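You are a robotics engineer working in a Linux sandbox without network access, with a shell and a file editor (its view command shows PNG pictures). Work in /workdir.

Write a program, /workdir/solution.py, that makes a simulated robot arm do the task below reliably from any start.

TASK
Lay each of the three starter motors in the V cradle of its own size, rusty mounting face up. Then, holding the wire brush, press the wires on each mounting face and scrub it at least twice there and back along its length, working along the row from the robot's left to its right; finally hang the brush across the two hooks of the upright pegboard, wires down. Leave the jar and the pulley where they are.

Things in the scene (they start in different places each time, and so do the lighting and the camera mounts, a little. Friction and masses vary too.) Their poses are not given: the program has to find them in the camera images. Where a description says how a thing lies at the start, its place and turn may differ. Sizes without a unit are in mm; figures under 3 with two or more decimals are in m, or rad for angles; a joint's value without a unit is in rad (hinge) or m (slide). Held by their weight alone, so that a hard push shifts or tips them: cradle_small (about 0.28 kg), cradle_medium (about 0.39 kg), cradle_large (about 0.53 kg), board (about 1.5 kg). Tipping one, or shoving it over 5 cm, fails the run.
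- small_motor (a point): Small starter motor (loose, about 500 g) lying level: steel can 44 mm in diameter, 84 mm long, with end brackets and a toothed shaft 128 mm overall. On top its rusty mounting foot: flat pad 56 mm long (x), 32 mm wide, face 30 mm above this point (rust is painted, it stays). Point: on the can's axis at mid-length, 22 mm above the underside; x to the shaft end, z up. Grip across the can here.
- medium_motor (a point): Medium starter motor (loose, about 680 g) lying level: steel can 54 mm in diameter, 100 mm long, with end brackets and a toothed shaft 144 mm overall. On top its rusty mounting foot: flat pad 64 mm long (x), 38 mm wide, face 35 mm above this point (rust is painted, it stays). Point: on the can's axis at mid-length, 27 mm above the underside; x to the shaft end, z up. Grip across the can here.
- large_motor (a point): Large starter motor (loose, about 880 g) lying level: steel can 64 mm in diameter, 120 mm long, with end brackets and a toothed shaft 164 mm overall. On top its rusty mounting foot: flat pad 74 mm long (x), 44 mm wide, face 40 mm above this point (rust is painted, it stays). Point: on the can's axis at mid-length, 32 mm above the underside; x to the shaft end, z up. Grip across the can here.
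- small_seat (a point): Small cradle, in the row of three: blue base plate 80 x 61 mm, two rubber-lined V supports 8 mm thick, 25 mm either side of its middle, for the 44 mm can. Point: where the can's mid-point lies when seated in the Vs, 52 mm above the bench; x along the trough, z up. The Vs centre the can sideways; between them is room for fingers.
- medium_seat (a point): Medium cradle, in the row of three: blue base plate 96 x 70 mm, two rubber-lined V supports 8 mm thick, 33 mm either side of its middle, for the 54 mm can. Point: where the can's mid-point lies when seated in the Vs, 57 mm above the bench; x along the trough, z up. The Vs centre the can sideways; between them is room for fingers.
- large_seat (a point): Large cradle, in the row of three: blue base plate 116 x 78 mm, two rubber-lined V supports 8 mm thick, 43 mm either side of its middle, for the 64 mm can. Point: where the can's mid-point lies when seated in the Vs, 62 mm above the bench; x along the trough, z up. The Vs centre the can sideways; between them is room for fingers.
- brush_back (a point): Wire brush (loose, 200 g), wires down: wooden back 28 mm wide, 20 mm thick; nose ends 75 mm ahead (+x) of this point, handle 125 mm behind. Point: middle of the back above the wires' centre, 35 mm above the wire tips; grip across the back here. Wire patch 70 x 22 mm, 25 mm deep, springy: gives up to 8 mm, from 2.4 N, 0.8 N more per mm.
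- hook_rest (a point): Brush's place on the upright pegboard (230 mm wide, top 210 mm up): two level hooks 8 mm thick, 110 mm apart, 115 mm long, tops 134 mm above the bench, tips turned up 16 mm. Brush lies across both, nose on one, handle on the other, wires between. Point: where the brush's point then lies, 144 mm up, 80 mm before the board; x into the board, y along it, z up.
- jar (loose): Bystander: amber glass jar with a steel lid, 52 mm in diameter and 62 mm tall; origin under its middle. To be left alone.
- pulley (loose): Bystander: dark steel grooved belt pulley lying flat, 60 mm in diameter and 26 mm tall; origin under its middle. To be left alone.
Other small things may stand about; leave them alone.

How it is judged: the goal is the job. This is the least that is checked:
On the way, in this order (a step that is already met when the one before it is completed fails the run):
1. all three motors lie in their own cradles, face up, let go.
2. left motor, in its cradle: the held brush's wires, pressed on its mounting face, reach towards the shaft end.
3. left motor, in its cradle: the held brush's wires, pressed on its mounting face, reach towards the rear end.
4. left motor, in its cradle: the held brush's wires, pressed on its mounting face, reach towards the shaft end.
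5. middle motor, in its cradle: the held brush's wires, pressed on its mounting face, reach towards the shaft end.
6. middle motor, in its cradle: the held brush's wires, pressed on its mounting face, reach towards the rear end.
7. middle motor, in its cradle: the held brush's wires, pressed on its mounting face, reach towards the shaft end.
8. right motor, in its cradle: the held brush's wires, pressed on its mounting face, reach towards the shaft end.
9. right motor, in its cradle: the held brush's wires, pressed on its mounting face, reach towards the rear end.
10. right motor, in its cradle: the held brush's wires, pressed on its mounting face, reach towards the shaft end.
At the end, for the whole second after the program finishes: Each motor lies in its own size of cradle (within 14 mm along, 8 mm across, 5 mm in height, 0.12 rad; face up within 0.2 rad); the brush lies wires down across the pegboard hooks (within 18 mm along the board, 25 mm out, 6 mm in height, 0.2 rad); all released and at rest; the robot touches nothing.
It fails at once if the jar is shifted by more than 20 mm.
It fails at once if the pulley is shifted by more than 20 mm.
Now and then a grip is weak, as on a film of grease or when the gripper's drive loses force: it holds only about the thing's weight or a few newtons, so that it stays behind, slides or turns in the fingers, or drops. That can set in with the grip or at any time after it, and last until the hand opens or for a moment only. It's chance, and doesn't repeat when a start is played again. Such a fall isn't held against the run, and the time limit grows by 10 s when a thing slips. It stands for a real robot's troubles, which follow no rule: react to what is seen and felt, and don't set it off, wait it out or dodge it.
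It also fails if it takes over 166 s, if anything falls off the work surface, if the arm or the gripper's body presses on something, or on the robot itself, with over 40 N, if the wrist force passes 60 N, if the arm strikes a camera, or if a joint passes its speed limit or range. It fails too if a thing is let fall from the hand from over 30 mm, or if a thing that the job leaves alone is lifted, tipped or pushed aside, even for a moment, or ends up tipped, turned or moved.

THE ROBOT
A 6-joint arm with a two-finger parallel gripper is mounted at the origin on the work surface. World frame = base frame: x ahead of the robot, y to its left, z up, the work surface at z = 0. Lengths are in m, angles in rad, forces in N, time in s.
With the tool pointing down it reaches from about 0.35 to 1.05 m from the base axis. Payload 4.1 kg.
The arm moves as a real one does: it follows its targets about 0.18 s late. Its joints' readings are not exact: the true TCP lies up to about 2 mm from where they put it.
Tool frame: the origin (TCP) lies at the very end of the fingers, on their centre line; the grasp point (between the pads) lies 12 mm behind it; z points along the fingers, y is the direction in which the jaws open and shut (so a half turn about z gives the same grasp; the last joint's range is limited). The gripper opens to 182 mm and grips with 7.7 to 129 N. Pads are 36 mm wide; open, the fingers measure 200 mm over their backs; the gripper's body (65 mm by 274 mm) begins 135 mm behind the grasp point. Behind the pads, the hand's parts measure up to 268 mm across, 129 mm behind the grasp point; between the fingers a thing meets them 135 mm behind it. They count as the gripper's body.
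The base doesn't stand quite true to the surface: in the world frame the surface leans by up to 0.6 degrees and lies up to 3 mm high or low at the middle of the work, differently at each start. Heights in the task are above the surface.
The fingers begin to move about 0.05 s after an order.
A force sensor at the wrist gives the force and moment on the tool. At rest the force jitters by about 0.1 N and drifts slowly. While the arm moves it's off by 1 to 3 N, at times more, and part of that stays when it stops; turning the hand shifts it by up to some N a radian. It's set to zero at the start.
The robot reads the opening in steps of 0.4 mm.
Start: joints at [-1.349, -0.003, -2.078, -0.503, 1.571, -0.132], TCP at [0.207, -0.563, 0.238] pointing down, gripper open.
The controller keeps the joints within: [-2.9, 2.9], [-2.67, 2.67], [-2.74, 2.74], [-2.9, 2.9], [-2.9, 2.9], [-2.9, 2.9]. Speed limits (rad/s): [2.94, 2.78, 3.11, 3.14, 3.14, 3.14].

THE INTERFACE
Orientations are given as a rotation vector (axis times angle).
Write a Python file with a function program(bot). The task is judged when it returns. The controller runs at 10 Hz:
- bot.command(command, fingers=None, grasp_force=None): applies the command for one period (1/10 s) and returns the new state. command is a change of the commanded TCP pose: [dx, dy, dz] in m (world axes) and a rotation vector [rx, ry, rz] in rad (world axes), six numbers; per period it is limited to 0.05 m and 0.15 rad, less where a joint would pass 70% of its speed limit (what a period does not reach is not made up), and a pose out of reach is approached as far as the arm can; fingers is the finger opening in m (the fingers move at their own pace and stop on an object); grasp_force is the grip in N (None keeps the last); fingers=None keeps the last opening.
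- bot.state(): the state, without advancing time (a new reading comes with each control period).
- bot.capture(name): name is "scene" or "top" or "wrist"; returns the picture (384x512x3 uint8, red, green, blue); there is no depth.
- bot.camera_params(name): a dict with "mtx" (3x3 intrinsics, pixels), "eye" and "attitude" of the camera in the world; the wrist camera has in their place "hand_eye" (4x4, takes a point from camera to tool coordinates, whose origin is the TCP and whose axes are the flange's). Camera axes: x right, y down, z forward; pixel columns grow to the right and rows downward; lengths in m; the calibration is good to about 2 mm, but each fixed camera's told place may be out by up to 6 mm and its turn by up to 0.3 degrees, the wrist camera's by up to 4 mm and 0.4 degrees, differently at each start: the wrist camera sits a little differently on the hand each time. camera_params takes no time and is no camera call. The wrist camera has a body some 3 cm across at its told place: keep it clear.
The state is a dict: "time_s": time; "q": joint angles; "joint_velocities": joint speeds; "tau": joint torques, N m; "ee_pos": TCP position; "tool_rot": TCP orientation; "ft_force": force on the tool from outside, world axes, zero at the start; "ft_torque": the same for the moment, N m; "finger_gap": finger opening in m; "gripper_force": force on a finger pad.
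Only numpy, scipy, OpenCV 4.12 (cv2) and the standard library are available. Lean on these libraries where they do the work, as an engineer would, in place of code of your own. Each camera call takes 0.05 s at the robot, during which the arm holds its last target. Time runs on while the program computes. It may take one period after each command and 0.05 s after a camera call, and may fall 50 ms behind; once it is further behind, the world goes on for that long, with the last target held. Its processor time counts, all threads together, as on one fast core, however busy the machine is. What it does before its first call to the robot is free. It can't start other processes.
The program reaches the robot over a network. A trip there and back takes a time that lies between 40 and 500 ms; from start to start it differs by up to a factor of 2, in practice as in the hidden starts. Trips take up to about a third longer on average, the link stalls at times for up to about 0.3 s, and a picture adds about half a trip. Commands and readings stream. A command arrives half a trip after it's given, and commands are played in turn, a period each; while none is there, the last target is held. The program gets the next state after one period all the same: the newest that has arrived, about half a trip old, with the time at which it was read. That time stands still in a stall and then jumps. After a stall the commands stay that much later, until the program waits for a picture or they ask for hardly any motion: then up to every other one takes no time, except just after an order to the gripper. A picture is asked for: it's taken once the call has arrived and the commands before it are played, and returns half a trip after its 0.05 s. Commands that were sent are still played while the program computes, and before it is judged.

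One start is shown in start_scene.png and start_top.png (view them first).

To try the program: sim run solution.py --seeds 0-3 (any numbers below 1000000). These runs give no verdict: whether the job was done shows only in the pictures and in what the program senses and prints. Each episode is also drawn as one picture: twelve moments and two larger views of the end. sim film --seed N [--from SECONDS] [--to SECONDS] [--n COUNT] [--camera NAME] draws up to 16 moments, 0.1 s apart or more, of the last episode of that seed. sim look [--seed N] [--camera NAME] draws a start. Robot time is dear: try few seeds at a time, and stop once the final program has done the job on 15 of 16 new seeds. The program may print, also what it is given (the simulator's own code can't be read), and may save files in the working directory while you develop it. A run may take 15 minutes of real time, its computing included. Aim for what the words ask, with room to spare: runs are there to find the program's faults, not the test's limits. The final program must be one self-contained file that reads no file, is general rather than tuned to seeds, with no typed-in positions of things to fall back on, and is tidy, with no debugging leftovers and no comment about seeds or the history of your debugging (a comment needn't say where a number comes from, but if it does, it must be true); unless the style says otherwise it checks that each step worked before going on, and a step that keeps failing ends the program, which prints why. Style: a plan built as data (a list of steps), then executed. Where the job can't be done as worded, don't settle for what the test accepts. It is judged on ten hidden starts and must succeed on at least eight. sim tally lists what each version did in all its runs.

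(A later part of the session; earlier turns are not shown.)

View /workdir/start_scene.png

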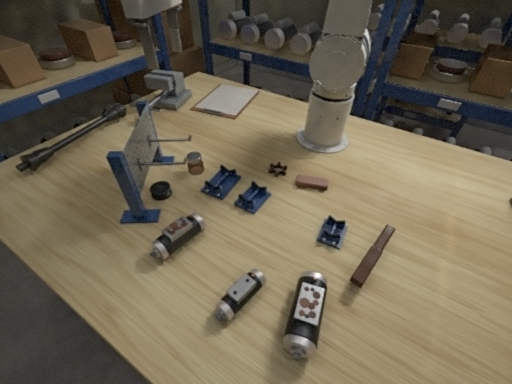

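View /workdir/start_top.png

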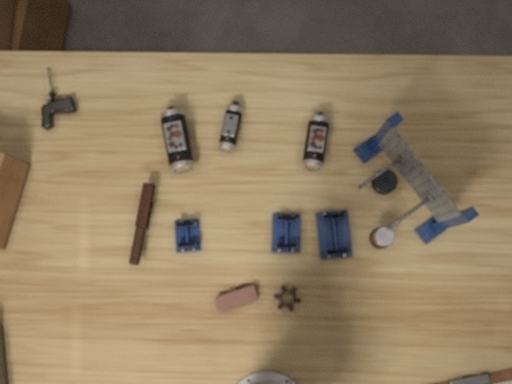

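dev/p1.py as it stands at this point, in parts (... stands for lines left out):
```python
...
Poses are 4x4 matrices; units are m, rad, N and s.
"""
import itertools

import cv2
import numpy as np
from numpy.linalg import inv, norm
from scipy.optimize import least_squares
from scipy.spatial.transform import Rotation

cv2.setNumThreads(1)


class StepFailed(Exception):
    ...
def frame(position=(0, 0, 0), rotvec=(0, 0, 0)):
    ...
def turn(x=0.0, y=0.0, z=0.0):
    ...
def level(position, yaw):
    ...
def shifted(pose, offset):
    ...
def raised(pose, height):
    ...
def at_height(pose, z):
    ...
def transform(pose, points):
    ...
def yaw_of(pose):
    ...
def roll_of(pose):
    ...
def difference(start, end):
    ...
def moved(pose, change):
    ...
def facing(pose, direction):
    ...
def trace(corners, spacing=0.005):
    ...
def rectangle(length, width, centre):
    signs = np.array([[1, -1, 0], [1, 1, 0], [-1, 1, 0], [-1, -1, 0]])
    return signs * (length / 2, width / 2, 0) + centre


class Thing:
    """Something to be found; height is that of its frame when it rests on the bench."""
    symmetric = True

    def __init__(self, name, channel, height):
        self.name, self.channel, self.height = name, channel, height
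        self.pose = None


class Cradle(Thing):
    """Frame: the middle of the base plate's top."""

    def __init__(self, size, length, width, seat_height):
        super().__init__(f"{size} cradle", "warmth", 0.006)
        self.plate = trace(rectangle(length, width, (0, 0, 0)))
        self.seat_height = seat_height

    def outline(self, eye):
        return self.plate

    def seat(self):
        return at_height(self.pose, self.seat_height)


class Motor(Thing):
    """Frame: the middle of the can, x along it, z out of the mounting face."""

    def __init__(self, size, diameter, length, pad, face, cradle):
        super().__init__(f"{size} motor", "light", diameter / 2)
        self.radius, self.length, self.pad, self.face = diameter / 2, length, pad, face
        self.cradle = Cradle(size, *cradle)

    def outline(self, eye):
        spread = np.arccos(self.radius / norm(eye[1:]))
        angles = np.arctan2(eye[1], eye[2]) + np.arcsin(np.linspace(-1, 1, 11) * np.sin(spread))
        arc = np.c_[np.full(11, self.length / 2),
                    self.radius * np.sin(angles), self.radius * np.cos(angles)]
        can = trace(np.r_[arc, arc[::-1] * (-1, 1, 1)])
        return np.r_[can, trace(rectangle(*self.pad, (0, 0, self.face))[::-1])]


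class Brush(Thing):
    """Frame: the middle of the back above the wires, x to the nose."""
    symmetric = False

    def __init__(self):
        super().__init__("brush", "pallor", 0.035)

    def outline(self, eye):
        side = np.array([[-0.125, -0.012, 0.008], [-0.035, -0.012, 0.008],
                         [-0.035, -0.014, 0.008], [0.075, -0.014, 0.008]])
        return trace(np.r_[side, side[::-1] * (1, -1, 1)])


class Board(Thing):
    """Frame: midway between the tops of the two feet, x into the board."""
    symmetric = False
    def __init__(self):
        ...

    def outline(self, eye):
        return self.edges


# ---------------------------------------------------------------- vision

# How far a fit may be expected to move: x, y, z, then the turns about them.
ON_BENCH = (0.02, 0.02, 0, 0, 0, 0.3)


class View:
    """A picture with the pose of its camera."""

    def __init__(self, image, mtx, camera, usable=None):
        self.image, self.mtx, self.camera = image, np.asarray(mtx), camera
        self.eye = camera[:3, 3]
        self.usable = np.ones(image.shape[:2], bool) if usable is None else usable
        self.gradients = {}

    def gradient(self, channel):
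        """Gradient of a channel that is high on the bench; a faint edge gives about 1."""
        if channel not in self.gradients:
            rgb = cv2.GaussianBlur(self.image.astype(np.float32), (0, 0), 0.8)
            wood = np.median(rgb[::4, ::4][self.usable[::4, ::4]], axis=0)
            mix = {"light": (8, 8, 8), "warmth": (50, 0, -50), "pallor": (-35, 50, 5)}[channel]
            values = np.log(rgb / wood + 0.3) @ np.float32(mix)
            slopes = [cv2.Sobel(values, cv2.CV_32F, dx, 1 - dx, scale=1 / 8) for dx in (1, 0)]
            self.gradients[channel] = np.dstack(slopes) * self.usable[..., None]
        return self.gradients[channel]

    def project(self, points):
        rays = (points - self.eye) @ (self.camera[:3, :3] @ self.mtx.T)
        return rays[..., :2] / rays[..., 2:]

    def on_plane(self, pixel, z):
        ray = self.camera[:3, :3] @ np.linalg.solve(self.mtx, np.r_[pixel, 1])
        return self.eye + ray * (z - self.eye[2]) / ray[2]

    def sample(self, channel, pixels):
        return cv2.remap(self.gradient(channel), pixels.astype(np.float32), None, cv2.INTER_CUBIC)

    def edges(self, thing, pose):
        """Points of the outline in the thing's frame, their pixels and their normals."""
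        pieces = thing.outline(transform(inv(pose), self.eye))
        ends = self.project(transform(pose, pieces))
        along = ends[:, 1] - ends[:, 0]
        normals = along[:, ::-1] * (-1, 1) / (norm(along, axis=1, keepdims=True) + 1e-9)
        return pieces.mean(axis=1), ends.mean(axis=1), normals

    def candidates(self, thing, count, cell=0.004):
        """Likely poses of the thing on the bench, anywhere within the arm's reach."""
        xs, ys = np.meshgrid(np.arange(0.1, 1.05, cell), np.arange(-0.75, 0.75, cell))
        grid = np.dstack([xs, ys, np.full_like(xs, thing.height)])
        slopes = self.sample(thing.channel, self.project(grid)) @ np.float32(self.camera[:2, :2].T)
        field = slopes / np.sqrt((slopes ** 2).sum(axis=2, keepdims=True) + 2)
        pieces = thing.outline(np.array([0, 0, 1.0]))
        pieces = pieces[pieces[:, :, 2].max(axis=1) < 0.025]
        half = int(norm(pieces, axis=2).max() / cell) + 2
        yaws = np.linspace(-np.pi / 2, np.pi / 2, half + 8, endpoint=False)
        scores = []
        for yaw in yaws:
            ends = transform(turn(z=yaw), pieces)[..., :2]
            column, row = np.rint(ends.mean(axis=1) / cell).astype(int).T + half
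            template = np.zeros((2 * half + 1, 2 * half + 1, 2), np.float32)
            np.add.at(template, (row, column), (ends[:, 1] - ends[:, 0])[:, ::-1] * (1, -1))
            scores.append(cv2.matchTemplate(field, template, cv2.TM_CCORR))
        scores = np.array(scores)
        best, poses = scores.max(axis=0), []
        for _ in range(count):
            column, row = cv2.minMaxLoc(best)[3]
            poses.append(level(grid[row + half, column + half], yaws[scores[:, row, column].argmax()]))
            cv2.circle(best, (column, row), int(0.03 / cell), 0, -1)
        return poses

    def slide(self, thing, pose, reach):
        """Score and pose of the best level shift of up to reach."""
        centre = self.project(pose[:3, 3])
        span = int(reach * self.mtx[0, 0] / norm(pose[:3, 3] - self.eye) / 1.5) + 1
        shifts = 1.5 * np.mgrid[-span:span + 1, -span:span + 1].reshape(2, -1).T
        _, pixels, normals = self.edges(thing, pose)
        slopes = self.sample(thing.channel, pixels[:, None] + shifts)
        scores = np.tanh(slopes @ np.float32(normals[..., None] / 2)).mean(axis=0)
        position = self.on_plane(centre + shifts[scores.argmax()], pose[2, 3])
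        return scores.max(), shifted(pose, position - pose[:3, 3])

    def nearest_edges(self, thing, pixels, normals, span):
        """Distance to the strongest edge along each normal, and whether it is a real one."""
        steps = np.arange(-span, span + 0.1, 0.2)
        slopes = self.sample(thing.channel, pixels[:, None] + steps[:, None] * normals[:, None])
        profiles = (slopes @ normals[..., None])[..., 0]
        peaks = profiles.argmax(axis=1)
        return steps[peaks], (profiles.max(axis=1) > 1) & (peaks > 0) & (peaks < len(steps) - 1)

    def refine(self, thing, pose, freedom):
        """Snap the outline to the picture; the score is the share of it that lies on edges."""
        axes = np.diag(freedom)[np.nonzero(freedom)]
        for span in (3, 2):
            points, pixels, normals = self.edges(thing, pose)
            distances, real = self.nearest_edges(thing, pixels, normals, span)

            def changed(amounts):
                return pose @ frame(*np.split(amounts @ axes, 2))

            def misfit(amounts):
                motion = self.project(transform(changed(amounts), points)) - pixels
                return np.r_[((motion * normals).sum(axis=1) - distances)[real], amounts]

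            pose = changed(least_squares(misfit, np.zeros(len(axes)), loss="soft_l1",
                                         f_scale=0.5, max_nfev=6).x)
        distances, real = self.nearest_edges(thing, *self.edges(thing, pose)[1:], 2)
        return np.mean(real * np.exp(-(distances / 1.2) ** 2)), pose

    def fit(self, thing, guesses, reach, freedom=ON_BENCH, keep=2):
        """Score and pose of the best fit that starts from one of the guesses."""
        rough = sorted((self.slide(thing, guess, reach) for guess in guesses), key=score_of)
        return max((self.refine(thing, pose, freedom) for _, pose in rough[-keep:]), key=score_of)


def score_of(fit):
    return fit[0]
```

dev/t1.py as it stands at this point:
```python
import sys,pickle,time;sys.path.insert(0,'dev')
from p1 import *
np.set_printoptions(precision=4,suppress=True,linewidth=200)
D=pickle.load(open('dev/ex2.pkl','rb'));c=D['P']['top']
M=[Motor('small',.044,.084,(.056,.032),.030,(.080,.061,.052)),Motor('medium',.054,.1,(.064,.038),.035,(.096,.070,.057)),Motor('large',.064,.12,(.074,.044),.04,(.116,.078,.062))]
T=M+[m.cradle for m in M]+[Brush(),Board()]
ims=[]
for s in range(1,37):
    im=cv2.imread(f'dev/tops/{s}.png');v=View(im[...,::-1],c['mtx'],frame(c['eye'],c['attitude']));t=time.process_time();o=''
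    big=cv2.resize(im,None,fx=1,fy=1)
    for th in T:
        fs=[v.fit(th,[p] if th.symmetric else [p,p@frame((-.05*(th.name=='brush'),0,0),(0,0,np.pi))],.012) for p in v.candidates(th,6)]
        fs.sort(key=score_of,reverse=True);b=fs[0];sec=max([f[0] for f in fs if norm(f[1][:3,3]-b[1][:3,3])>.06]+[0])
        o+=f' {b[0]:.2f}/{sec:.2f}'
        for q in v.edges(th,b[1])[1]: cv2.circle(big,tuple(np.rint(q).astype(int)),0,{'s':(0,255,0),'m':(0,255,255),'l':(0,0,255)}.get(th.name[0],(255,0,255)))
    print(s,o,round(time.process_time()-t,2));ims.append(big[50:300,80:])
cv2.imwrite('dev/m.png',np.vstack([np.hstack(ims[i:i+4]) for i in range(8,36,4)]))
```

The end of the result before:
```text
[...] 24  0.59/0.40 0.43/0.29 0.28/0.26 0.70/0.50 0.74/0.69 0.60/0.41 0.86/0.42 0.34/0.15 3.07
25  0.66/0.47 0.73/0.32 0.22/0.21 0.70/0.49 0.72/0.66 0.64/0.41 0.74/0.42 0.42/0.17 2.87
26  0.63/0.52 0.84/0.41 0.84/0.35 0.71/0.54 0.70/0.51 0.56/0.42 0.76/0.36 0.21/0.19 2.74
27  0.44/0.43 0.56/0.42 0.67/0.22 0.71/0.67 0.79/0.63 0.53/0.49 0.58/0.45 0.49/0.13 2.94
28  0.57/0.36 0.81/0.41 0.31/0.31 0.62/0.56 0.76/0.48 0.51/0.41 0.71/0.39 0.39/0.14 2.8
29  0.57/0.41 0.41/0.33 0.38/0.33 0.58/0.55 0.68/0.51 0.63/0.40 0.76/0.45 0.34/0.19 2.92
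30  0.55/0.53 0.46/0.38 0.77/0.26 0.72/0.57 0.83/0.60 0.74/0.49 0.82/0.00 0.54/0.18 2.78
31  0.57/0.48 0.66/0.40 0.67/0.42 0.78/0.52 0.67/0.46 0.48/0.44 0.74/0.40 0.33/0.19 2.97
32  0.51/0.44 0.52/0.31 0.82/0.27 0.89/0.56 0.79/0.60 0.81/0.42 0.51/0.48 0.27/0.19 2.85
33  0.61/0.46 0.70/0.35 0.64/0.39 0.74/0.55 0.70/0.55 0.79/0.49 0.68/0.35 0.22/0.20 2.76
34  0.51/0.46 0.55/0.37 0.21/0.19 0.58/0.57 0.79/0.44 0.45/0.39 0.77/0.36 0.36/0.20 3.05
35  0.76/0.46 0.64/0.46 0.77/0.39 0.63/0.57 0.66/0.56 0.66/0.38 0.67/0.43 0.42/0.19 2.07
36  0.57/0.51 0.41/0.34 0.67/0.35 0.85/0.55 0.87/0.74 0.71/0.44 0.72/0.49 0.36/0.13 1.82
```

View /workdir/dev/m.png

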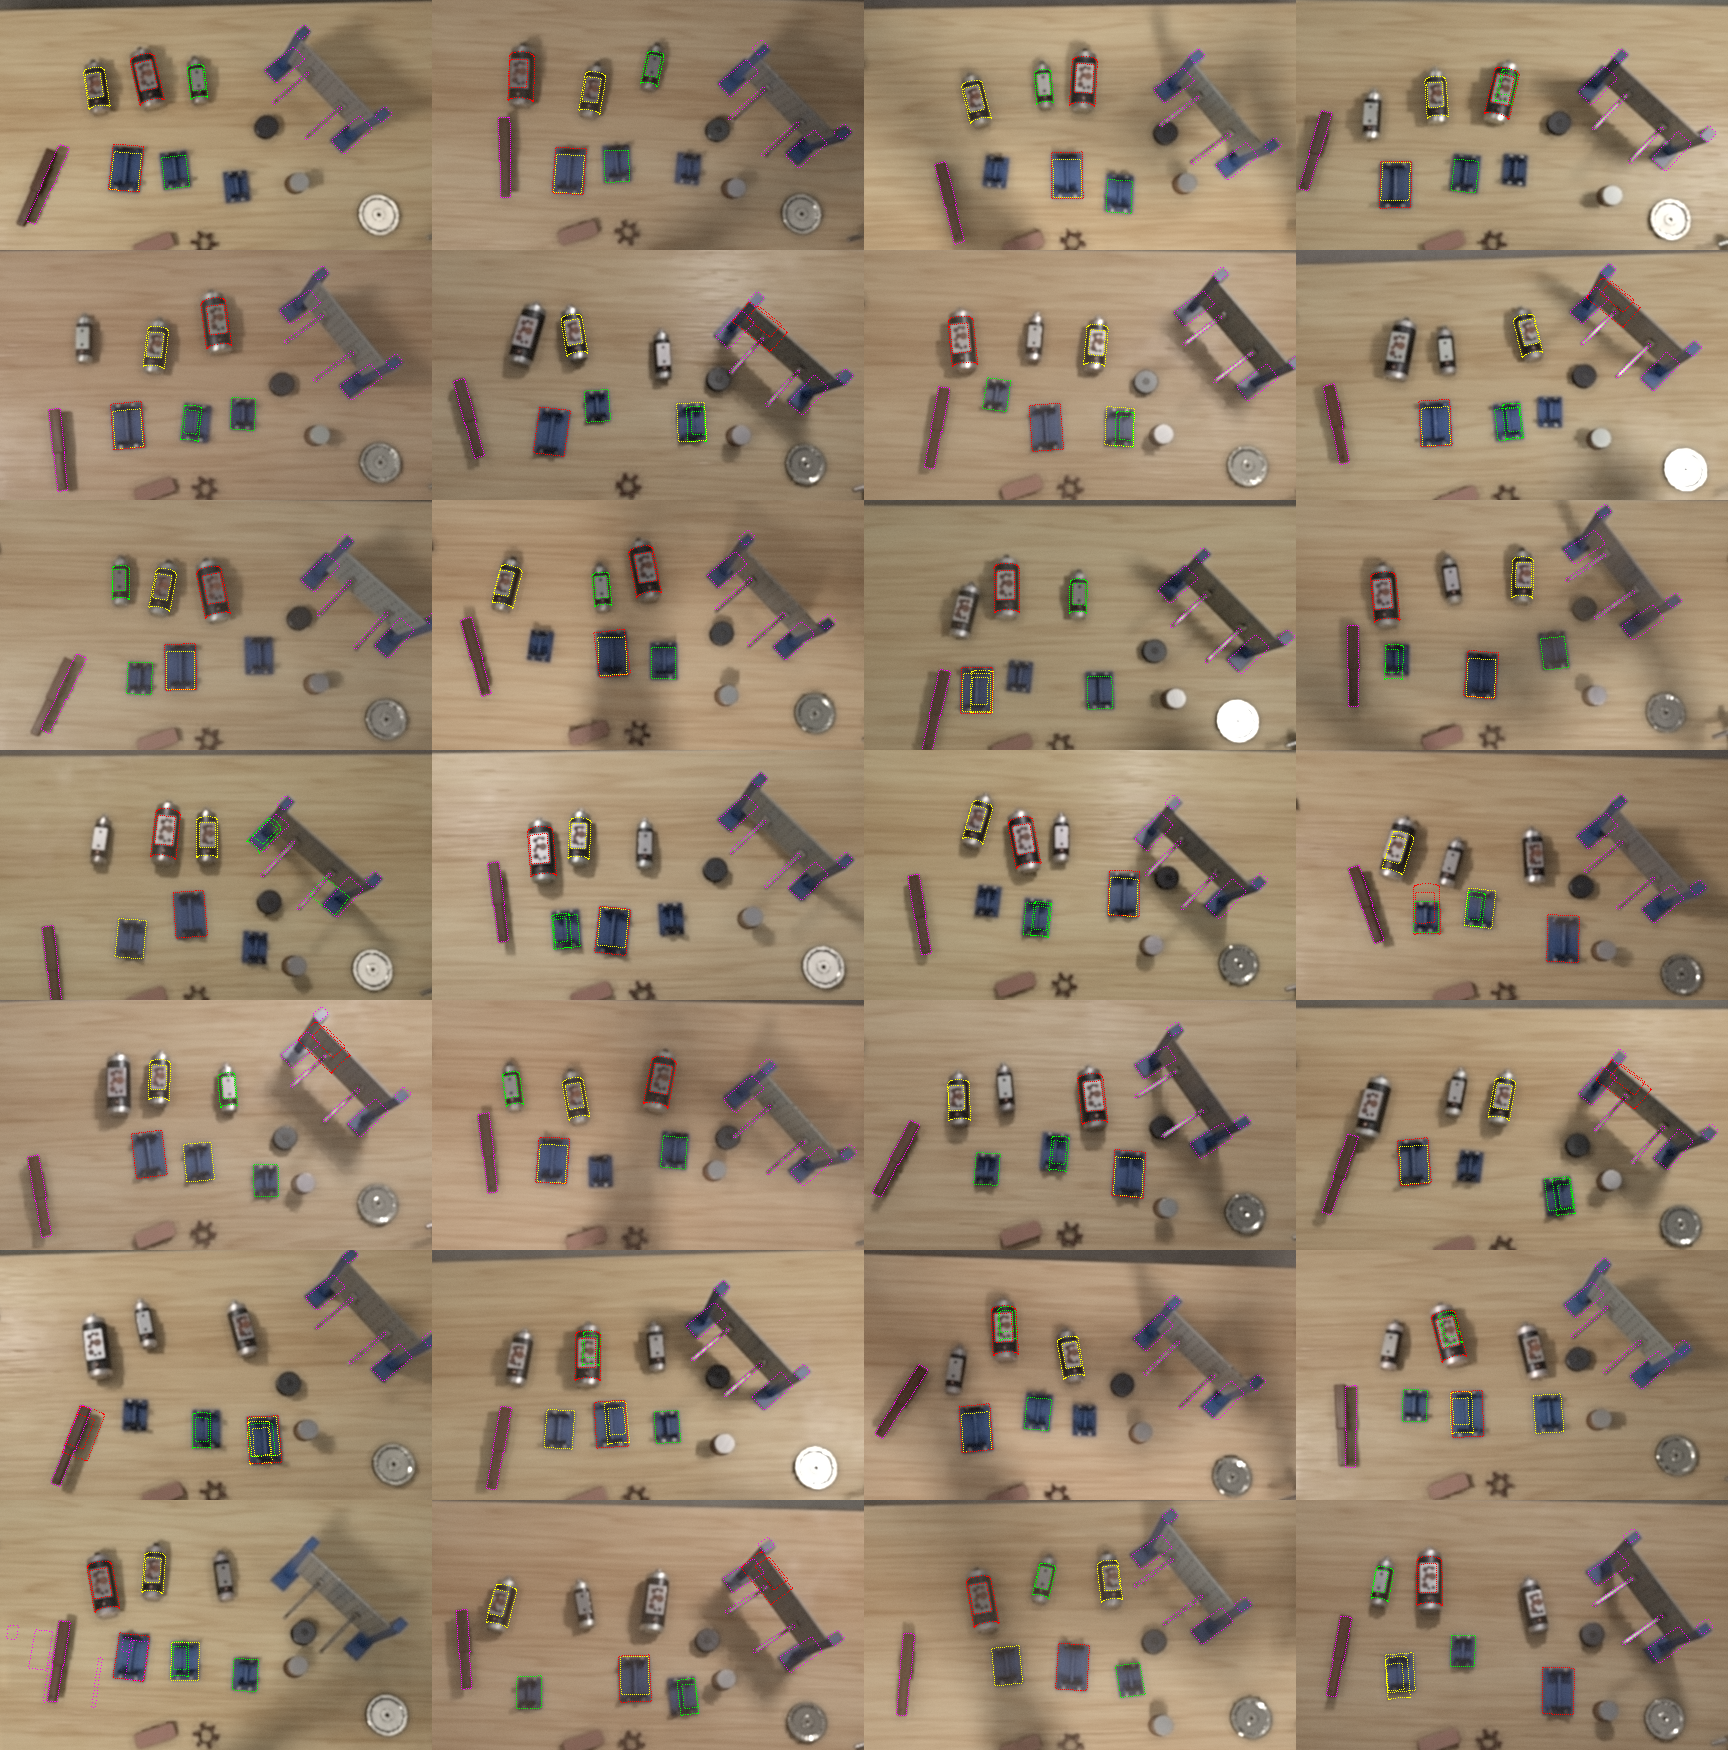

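```bash
cd /workdir; python3 - <<'E'
s=open('dev/p1.py').read()
a=s.index('# How far a fit may');
s=s[:a]+'''# How far a fit may be expected to move: x, y, z, then the turns about them.
ON_BENCH = (0.02, 0.02, 0, 0, 0, 0.3)

# Mixes of red, green and blue that are low on the cans, on blue paint and on the brush.
CHANNELS = {"light": (0, 12, 32), "warmth": (100, 0, -100), "pallor": (-130, 140, 20)}


class View:
    """A picture with the pose of its camera."""

    def __init__(self, image, mtx, camera, usable=None):
        self.image, self.mtx, self.camera = image, np.asarray(mtx), camera
        self.eye = camera[:3, 3]
        self.usable = np.ones(image.shape[:2], bool) if usable is None else usable
        self.cache = {}

    def gradients(self, channel):
        """The channel's gradient (about 1 on a faint edge), and the same limited to length 1."""
        if channel not in self.cache:
            rgb = cv2.GaussianBlur(self.image.astype(np.float32), (0, 0), 0.8)
            wood = np.median(rgb[::4, ::4][self.usable[::4, ::4]], axis=0)
            values = np.log1p(rgb / wood) @ np.float32(CHANNELS[channel])
            slopes = [cv2.Sobel(values, cv2.CV_32F, dx, 1 - dx, scale=1 / 8) * self.usable
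                      for dx in (1, 0)]
            length = np.sqrt(slopes[0] ** 2 + slopes[1] ** 2 + 6)
            self.cache[channel] = np.dstack(slopes), np.dstack(slopes) / length[..., None]
        return self.cache[channel]

    def project(self, points):
        rays = (points - self.eye) @ (self.camera[:3, :3] @ self.mtx.T)
        return rays[..., :2] / rays[..., 2:]

    def on_plane(self, pixel, z):
        ray = self.camera[:3, :3] @ np.linalg.solve(self.mtx, (*pixel, 1))
        return self.eye + ray * (z - self.eye[2]) / ray[2]

    def shows(self, point):
        pixel = self.project(point)
        return np.all((pixel >= 0) & (pixel < self.usable.shape[::-1]))

    def edges(self, thing, pose):
        """Points of the outline in the thing's frame, their pixels and their normals."""
        pieces = thing.outline(transform(inv(pose), self.eye))
        ends = self.project(transform(pose, pieces))
        along = ends[:, 1] - ends[:, 0]
        normals = along[:, ::-1] * (-1, 1) / (norm(along, axis=1, keepdims=True) + 1e-9)
        return pieces.mean(axis=1), ends.mean(axis=1), normals

    def slide(self, thing, pose, reach):
        """Score and pose of the best level shift of up to reach."""
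        _, pixels, normals = self.edges(thing, pose)
        pixels = np.rint(pixels).astype(int)
        corner, size = pixels.min(axis=0), np.ptp(pixels, axis=0) + 1
        template = np.zeros((size[1], size[0], 2), np.float32)
        template[tuple((pixels - corner).T[::-1])] = normals / len(normals)
        span = int(reach * self.mtx[0, 0] / (self.eye[2] - pose[2, 3])) + 1
        window = cv2.warpAffine(self.gradients(thing.channel)[1],
                                np.column_stack([np.eye(2), span - corner]),
                                (size + 2 * span).tolist(), flags=cv2.INTER_NEAREST)
        _, score, _, best = cv2.minMaxLoc(cv2.matchTemplate(window, template, cv2.TM_CCORR))
        position = self.on_plane(self.project(pose[:3, 3]) + best - span, pose[2, 3])
        return score, shifted(pose, position - pose[:3, 3])

    def nearest_edges(self, thing, pixels, normals, span):
        """Distance to the strongest edge along each normal, and whether it is a real one."""
        steps = np.arange(-span, span + 0.1, 0.2)
        lines = np.float32(pixels[:, None] + steps[:, None] * normals[:, None])
        slopes = cv2.remap(self.gradients(thing.channel)[0], lines, None, cv2.INTER_CUBIC)
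        profiles = (slopes @ normals[..., None])[..., 0]
        peaks = profiles.argmax(axis=1)
        return steps[peaks], (profiles.max(axis=1) > 1) & (peaks > 0) & (peaks < len(steps) - 1)

    def oversize(self, thing, pose):
        """By how many pixels what lies at the pose is larger than the thing."""
        distances, real = self.nearest_edges(thing, *self.edges(thing, pose)[1:], 8)
        return np.mean(distances * real)

'''+s[s.index('    def refine'):s.index('def score_of')].rstrip()+'''

    def search(self, thing, count=1, avoid=(), tile=0.26):
        """The best fits of a thing on the bench in front of the robot, away from given poses."""
        rough = []
        for x, y in itertools.product(np.arange(1.3, 4) * tile, np.arange(-2, 3) * tile):
            if self.shows((x, y, thing.height)):
                rough += [self.slide(thing, level((x, y, thing.height), yaw), 0.52 * tile)
                          for yaw in np.arange(-np.pi / 2, np.pi / 2, thing.yaw_step)]
        fits = []
        for _, pose in apart(rough, count + 2, avoid):
            guesses = [way @ turn(z=share * thing.yaw_step)
                       for way in thing.ways_round(pose) for share in (-0.7, -0.35, 0, 0.35, 0.7)]
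            fits.append(self.fit(thing, guesses, 0.02))
        return apart(fits, count, avoid)


def score_of(fit):
    return fit[0]


def apart(fits, count, avoid=()):
    """The best fits that are at different places, and not at those to avoid."""
    chosen, taken = [], list(avoid)
    for score, pose in sorted(fits, key=score_of, reverse=True):
        if len(chosen) < count and all(norm((pose - other)[:2, 3]) > 0.055 for other in taken):
            chosen.append((score, pose))
            taken.append(pose)
    return chosen


def find_cradles(view, cradles, avoid):
    """Fits of the three cradles; both lists run from small to large."""
    places = view.search(cradles[1], 3, avoid)
    places.sort(key=lambda fit: view.oversize(cradles[1], fit[1]))
    return [view.fit(cradle, [pose], 0.015) for cradle, (_, pose) in zip(cradles, places)]


def find_motors(view, motors, avoid):
    """Fits of the motors, each at a place of its own."""
    places = apart([fit for motor in motors for fit in view.search(motor, 2, avoid)], 5)
    fits = [[view.fit(motor, [pose], 0.02) for _, pose in places] for motor in motors]
    pairs = linear_sum_assignment([list(map(score_of, row)) for row in fits], maximize=True)
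    return [fits[row][column] for row, column in zip(*pairs)]
'''
s=s.replace("import least_squares","import least_squares, linear_sum_assignment")
s=s.replace("    symmetric = True\n","    yaw_step = 0.2\n").replace('''        self.pose = None
''','''        self.pose = None

    def ways_round(self, pose):
        """The poses that look much like this one."""
        return [pose]
''')
s=s.replace("    symmetric = False\n","    yaw_step = 0.1\n")
s=s.replace('''* (1, -1, 1)])
''','''* (1, -1, 1)])

    def ways_round(self, pose):
        return [pose, pose @ level((-0.05, 0, 0), np.pi)]
''').replace('''        return self.edges
''','''        return self.edges

    def ways_round(self, pose):
        return [pose, pose @ turn(z=np.pi)]
''')
open('dev/p1.py','w').write(s)
s=open('dev/t1.py').read()
a=s.index('    for th in T:');b=s.index('        for q in')
s=s[:a]+'''    bb=v.search(T[7],2);br=v.search(T[6],2);av=[bb[0][1]@frame((0,y,0)) for y in (-.123,0,.123)]
    cr=find_cradles(v,T[3:6],av);mo=find_motors(v,M,av+[p for _,p in cr])
    o=f'{br[-1][0]:.2f} {bb[-1][0]:.2f} {np.round([v.oversize(T[4],p) for _,p in cr],1)}'
    for th,b in zip(T,mo+cr+[br[0],bb[0]]):
        o+=f' {b[0]:.2f}'
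'''+s[b:]
open('dev/t1.py','w').write(s)
E
OMP_NUM_THREADS=1 python3 dev/t1.py
```

View /workdir/dev/m.png

```text
1 0.49 0.21 [-2.7 -1.6  0.7] 0.66 0.60 0.29 0.63 0.63 0.56 0.91 0.32 8.85
2 0.45 0.20 [-3.1 -1.5 -0.4] 0.72 0.83 0.56 0.55 0.52 0.48 0.80 0.28 9.86
3 0.46 0.22 [-1.5  0.2  0.9] 0.69 0.31 0.80 0.41 0.40 0.79 0.76 0.44 9.96
4 0.48 0.18 [-1.5 -0.8  1.6] 0.64 0.67 0.41 0.69 0.42 0.66 0.82 0.41 7.4
5 0.46 0.20 [-1.2  0.1  1.2] 0.80 0.56 0.56 0.46 0.71 0.81 0.33 7.38
6 0.45 0.18 [-1.1  0.5  0.3] 0.78 0.57 0.81 0.54 0.41 0.59 0.62 0.33 7.57
7 0.53 0.16 [-0.5  1.   0.8] 0.65 0.58 0.64 0.58 0.69 0.25 0.72 0.63 8.25
8 0.46 0.23 [-1.5 -0.7  0.3] 0.61 0.83 0.81 0.73 0.41 0.58 0.85 0.39 7.64
9 0.47 0.21 [-1.9 -0.5  0.6] 0.75 0.67 0.80 0.71 0.47 0.53 0.70 0.32 7.87
10 0.46 0.21 [-1.5 -0.1  1.2] 0.76 0.76 0.59 0.67 0.45 0.64 0.90 0.25 8.38
11 0.48 0.17 [-1.2  0.2  1. ] 0.80 0.78 0.33 0.64 0.35 0.54 0.88 0.42 8.95
12 0.44 0.22 [-1.4 -0.1  1.4] 0.33 0.81 0.81 0.52 0.47 0.70 0.67 0.49 9.36
13 0.47 0.20 [-2.8 -1.2  0.9] 0.72 0.84 0.73 0.70 0.67 0.70 0.73 0.37 7.73
14 0.47 0.16 [-2.6 -1.1  1.2] 0.75 0.81 0.57 0.81 0.72 0.85 0.69 0.37 8.36
15 0.44 0.19 [-1.5 -0.   0.3] 0.76 0.27 0.65 0.51 0.46 0.66 0.84 0.53 8.63
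16 0.42 0.16 [-1.4  0.2  1. ] 0.79 0.61 0.57 0.62 0.46 0.66 0.79 0.57 8.78
17 0.46 0.19 [-1.5 -0.5  0.7] 0.70 0.79 0.71 0.59 0.37 0.61 0.61 0.31 8.12
18 0.47 0.23 [-3.1 -1.5 -0.2] 0.85 0.53 0.32 0.57 0.57 0.46 0.79 0.28 8.16
19 0.45 0.16 [-1.4  0.1  0. ] 0.84 0.27 0.75 0.56 0.47 0.65 0.89 0.47 7.75
20 0.44 0.14 [-1.3 -0.2  0.7] 0.76 0.56 0.54 0.40 0.51 0.89 0.41 8.52
21 0.46 0.17 [-1.3  0.4  0.3] 0.55 0.76 0.79 0.52 0.70 0.27 0.69 0.50 9.28
22 0.47 0.24 [-1.6 -0.   0.7] 0.75 0.37 0.63 0.57 0.68 0.35 0.78 0.59 7.27
23 0.45 0.22 [-1.5  0.1  0.5] 0.67 0.37 0.84 0.65 0.41 0.49 0.92 0.37 8.05
24 0.44 0.16 [-1.2 -0.  -0.2] 0.74 0.34 0.58 0.44 0.45 0.67 0.85 0.38 9.69
25 0.44 0.20 [-2.4 -0.5  0.8] 0.65 0.75 0.62 0.75 0.75 0.71 0.76 0.46 7.5
26 0.44 0.20 [-1.5  0.4  1.1] 0.68 0.86 0.24 0.63 0.35 0.61 0.74 0.26 8.9
27 0.48 0.16 [-1.3  0.1  0.9] 0.77 0.23 0.71 0.44 0.47 0.66 0.59 0.50 8.96
28 0.46 0.22 [-3.1 -1.4  0.7] 0.76 0.84 0.56 0.50 0.57 0.60 0.71 0.41 8.04
29 0.43 0.20 [-1.5  0.2  0.3] 0.68 0.65 0.64 0.56 0.62 0.27 0.78 0.36 8.28
30 0.44 0.27 [-1.  -0.7  1. ] 0.73 0.21 0.80 0.44 0.41 0.75 0.82 0.56 7.47
31 0.44 0.19 [-3.1 -1.7  0.3] 0.61 0.71 0.29 0.58 0.53 0.54 0.73 0.36 7.95
32 0.47 0.21 [-2.7 -1.3  1.8] 0.71 0.71 0.27 0.49 0.85 0.87 0.52 0.33 8.06
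33 0.47 0.24 [-1.2  1.2  1.5] 0.73 0.72 0.68 0.55 0.47 0.84 0.72 0.28 8.05
34 0.43 0.22 [-1.8  0.1  0.3] 0.74 0.34 0.77 0.55 0.46 0.49 0.76 0.42 8.95
35 0.46 0.15 [-1.1  0.1  1.3] 0.76 0.71 0.80 0.55 0.48 0.66 0.65 0.45 7.16
36 0.49 0.15 [-0.9  0.2  1.3] 0.60 0.40 0.68 0.57 0.45 0.79 0.70 0.44 7.78
```

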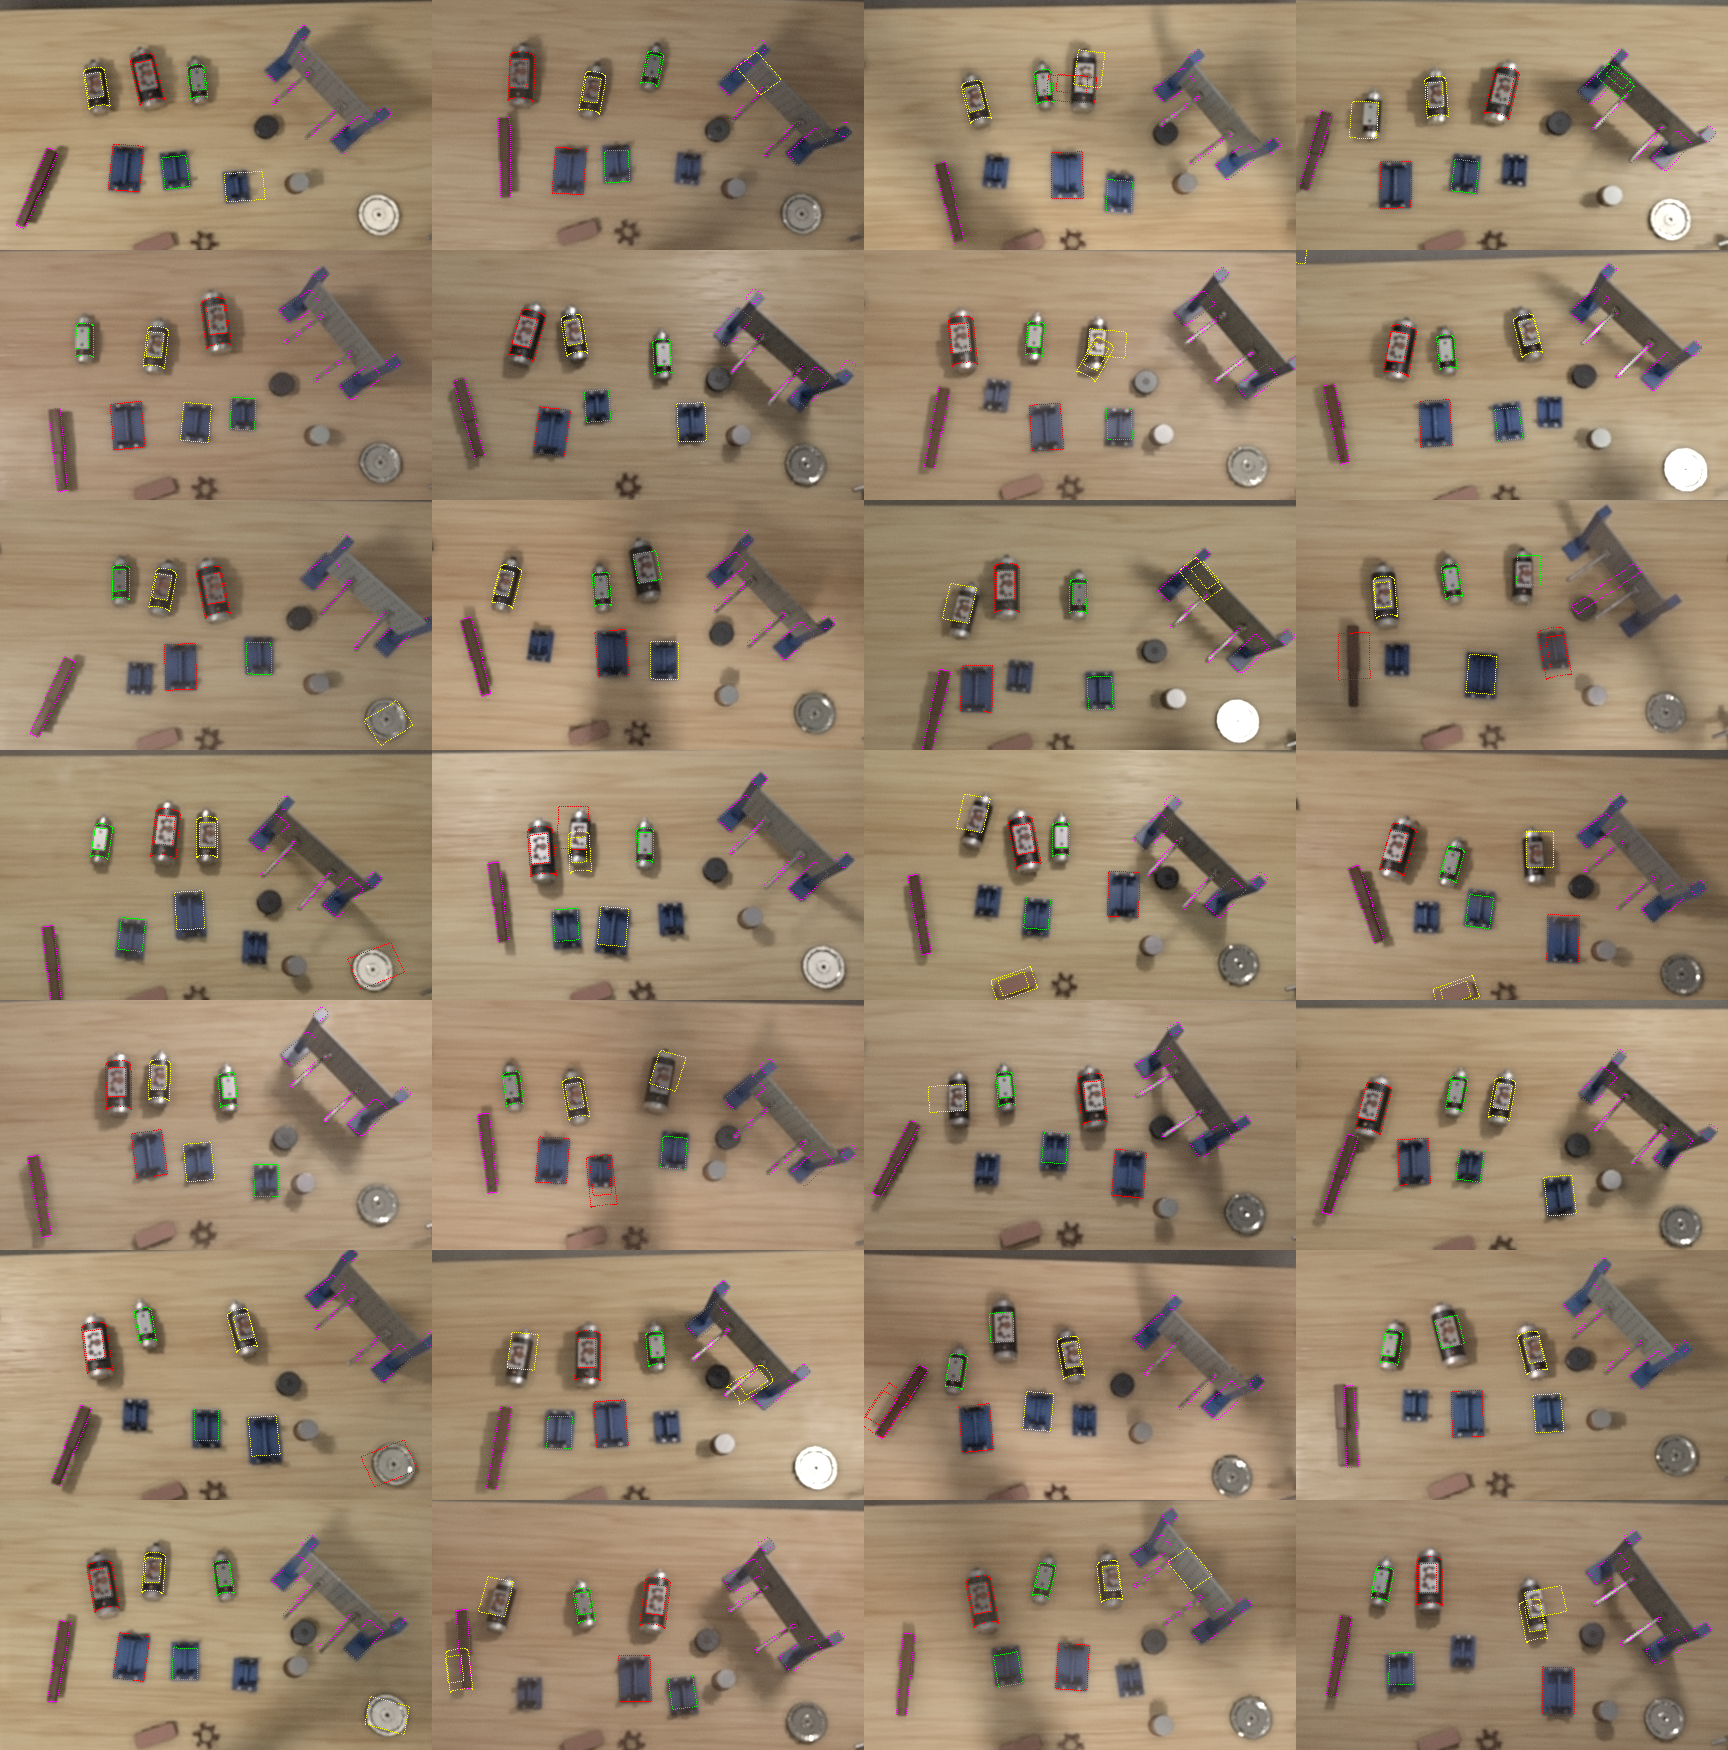

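```bash
cd /workdir; python3 - <<'E'
s=open('dev/p1.py').read()
def rep(a,b):
    global s
    assert a in s,a
    s=s.replace(a,b)
def cut(a,b,new=''):
    global s
    i=s.index(a);j=s.index(b,i) if b else len(s);s=s[:i]+new+s[j:]
cut('# Mixes of red','class View','''# Mixes of log(offset + red, green, blue) that are low on the cans, on blue paint and on the brush.
CHANNELS = {"light": (1.0, (0, 12, 32)), "warmth": (0.5, (60, 0, -60)), "pallor": (0.1, (-60, 63, 0))}


''')
cut('        self.cache = {}','            slopes = [cv2.Sobel','''        rgb = cv2.GaussianBlur(image.astype(np.float32), (0, 0), 0.8)
        self.colours = rgb / np.median(rgb[::4, ::4][self.usable[::4, ::4]], axis=0)
        self.cache = {}

    def halved(self):
        return View(cv2.pyrDown(self.image), np.diag([0.5, 0.5, 1]) @ self.mtx,
                    self.camera, self.usable[::2, ::2])

    def gradients(self, channel):
        """The channel's gradient (about 1 on a faint edge), and the same limited to length 1."""
        if channel not in self.cache:
            offset, mix = CHANNELS[channel]
            values = np.log(offset + self.colours) @ np.float32(mix)
''')
cut('    def oversize','    def refine')
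rep('        rough = []\n','        rough, small = [], self.halved()\n');rep('rough += [self.slide','rough += [small.slide')
cut('def find_cradles','def find_motors','''def find_cradles(view, cradles, avoid):
    """Fits of the cradles (small to large) to the three bluest patches on the bench."""
    blue = np.log((view.colours[..., 2] + 0.05) / (view.colours[..., 0] + 0.05))
    per_metre = view.mtx[0, 0] / view.eye[2]
    patches = cv2.blur(blue, (int(0.05 * per_metre),) * 2)
    for pose in avoid:
        cv2.circle(patches, np.int32(view.project(pose[:3, 3])), int(0.09 * per_metre), 0, -1)
    places = []
    for _ in cradles:
        _, strength, _, peak = cv2.minMaxLoc(patches)
        mask = cv2.morphologyEx(np.uint8(blue > 0.55 * strength), cv2.MORPH_OPEN, np.ones((5, 5)))
        labels = cv2.connectedComponents(mask)[1]
        patch = cv2.findNonZero(np.uint8(labels == labels[peak[::-1]]))
        corners = np.array([view.on_plane(corner, cradles[0].height)
                            for corner in cv2.boxPoints(cv2.minAreaRect(patch))])
        along = max(corners[1] - corners[0], corners[2] - corners[1], key=norm)
        places.append((len(patch), level(corners.mean(axis=0), np.arctan2(along[1], along[0]))))
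        cv2.circle(patches, np.int32(patch.mean(axis=(0, 1))), int(0.075 * per_metre), 0, -1)
    return [view.fit(cradle, [pose], 0.005)
            for cradle, (_, pose) in zip(cradles, sorted(places, key=score_of))]


''')
open('dev/p1.py','w').write(s)
s=open('dev/t1.py').read()
rep(" {np.round([v.oversize(T[4],p) for _,p in cr],1)}"," |")
rep("frame((0,y,0)) for y in (-.123,0,.123)","frame((0,y,z)) for y in (-.123,0,.123) for z in (0,.2)")
open('dev/t1.py','w').write(s)
E
OMP_NUM_THREADS=1 python3 dev/t1.py
```

View /workdir/dev/m.png

```text
1 0.44 0.17 | 0.66 0.60 0.63 0.50 0.59 0.52 0.84 0.30 3.32
2 0.47 0.21 | 0.72 0.83 0.56 0.48 0.42 0.40 0.84 0.25 3.15
3 0.45 0.13 | 0.69 0.82 0.80 0.67 0.67 0.77 0.83 0.41 2.79
4 0.47 0.17 | 0.64 0.67 0.73 0.51 0.50 0.60 0.77 0.36 2.66
5 0.39 0.19 | 0.80 0.85 0.56 0.62 0.73 0.64 0.85 0.27 3.04
6 0.44 0.20 | 0.78 0.57 0.81 0.77 0.81 0.59 0.70 0.31 3.18
7 0.46 0.15 | 0.65 0.58 0.64 0.73 0.69 0.69 0.83 0.61 2.75
8 0.41 0.23 | 0.61 0.83 0.81 0.75 0.56 0.53 0.91 0.37 3.52
9 0.45 0.15 | 0.75 0.67 0.80 0.56 0.48 0.48 0.79 0.29 2.78
10 0.45 0.13 | 0.76 0.76 0.59 0.64 0.54 0.61 0.89 0.24 2.78
11 0.40 0.16 | 0.80 0.78 0.77 0.59 0.63 0.51 0.80 0.40 2.82
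12 0.29 0.14 | 0.68 0.80 0.81 0.50 0.57 0.69 0.70 0.47 2.7
13 0.47 0.19 | 0.72 0.84 0.73 0.65 0.63 0.70 0.67 0.30 2.65
14 0.41 0.15 | 0.75 0.82 0.57 0.76 0.71 0.83 0.81 0.38 4.29
15 0.44 0.16 | 0.76 0.80 0.65 0.83 0.68 0.66 0.88 0.51 2.6
16 0.39 0.14 | 0.78 0.61 0.57 0.64 0.61 0.56 0.81 0.53 2.55
17 0.46 0.18 | 0.70 0.79 0.71 0.68 0.61 0.58 0.58 0.25 2.49
18 0.47 0.20 | 0.85 0.53 0.74 0.37 0.55 0.49 0.82 0.22 2.46
19 0.49 0.16 | 0.84 0.68 0.75 0.57 0.50 0.62 0.85 0.47 3.49
20 0.42 0.16 | 0.76 0.78 0.56 0.51 0.43 0.47 0.88 0.39 3.83
21 0.25 0.15 | 0.55 0.76 0.78 0.51 0.82 0.67 0.88 0.50 2.88
22 0.44 0.22 | 0.75 0.41 0.63 0.57 0.64 0.60 0.82 0.59 2.72
23 0.45 0.17 | 0.67 0.53 0.84 0.57 0.53 0.47 0.91 0.35 2.78
24 0.44 0.15 | 0.74 0.69 0.58 0.76 0.74 0.64 0.90 0.36 2.6
25 0.43 0.20 | 0.64 0.75 0.62 0.73 0.73 0.67 0.78 0.43 2.69
26 0.46 0.19 | 0.68 0.86 0.86 0.51 0.53 0.59 0.79 0.21 2.7
27 0.46 0.14 | 0.76 0.63 0.71 0.77 0.67 0.58 0.65 0.50 2.73
28 0.44 0.14 | 0.76 0.84 0.56 0.45 0.43 0.56 0.71 0.39 3.38
29 0.44 0.19 | 0.68 0.65 0.64 0.54 0.53 0.67 0.78 0.35 3.19
30 0.24 0.20 | 0.73 0.66 0.80 0.76 0.83 0.76 0.88 0.55 2.71
31 0.46 0.17 | 0.61 0.71 0.72 0.41 0.48 0.50 0.79 0.33 2.99
32 0.46 0.18 | 0.71 0.71 0.84 0.91 0.82 0.84 0.52 0.28 4.16
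33 0.47 0.17 | 0.72 0.72 0.68 0.80 0.73 0.81 0.84 0.23 3.63
34 0.20 0.17 | 0.74 0.62 0.77 0.58 0.44 0.45 0.70 0.35 3.62
35 0.46 0.16 | 0.76 0.71 0.80 0.65 0.66 0.66 0.78 0.43 3.27
36 0.22 0.14 | 0.60 0.60 0.68 0.89 0.87 0.75 0.84 0.42 2.86
```

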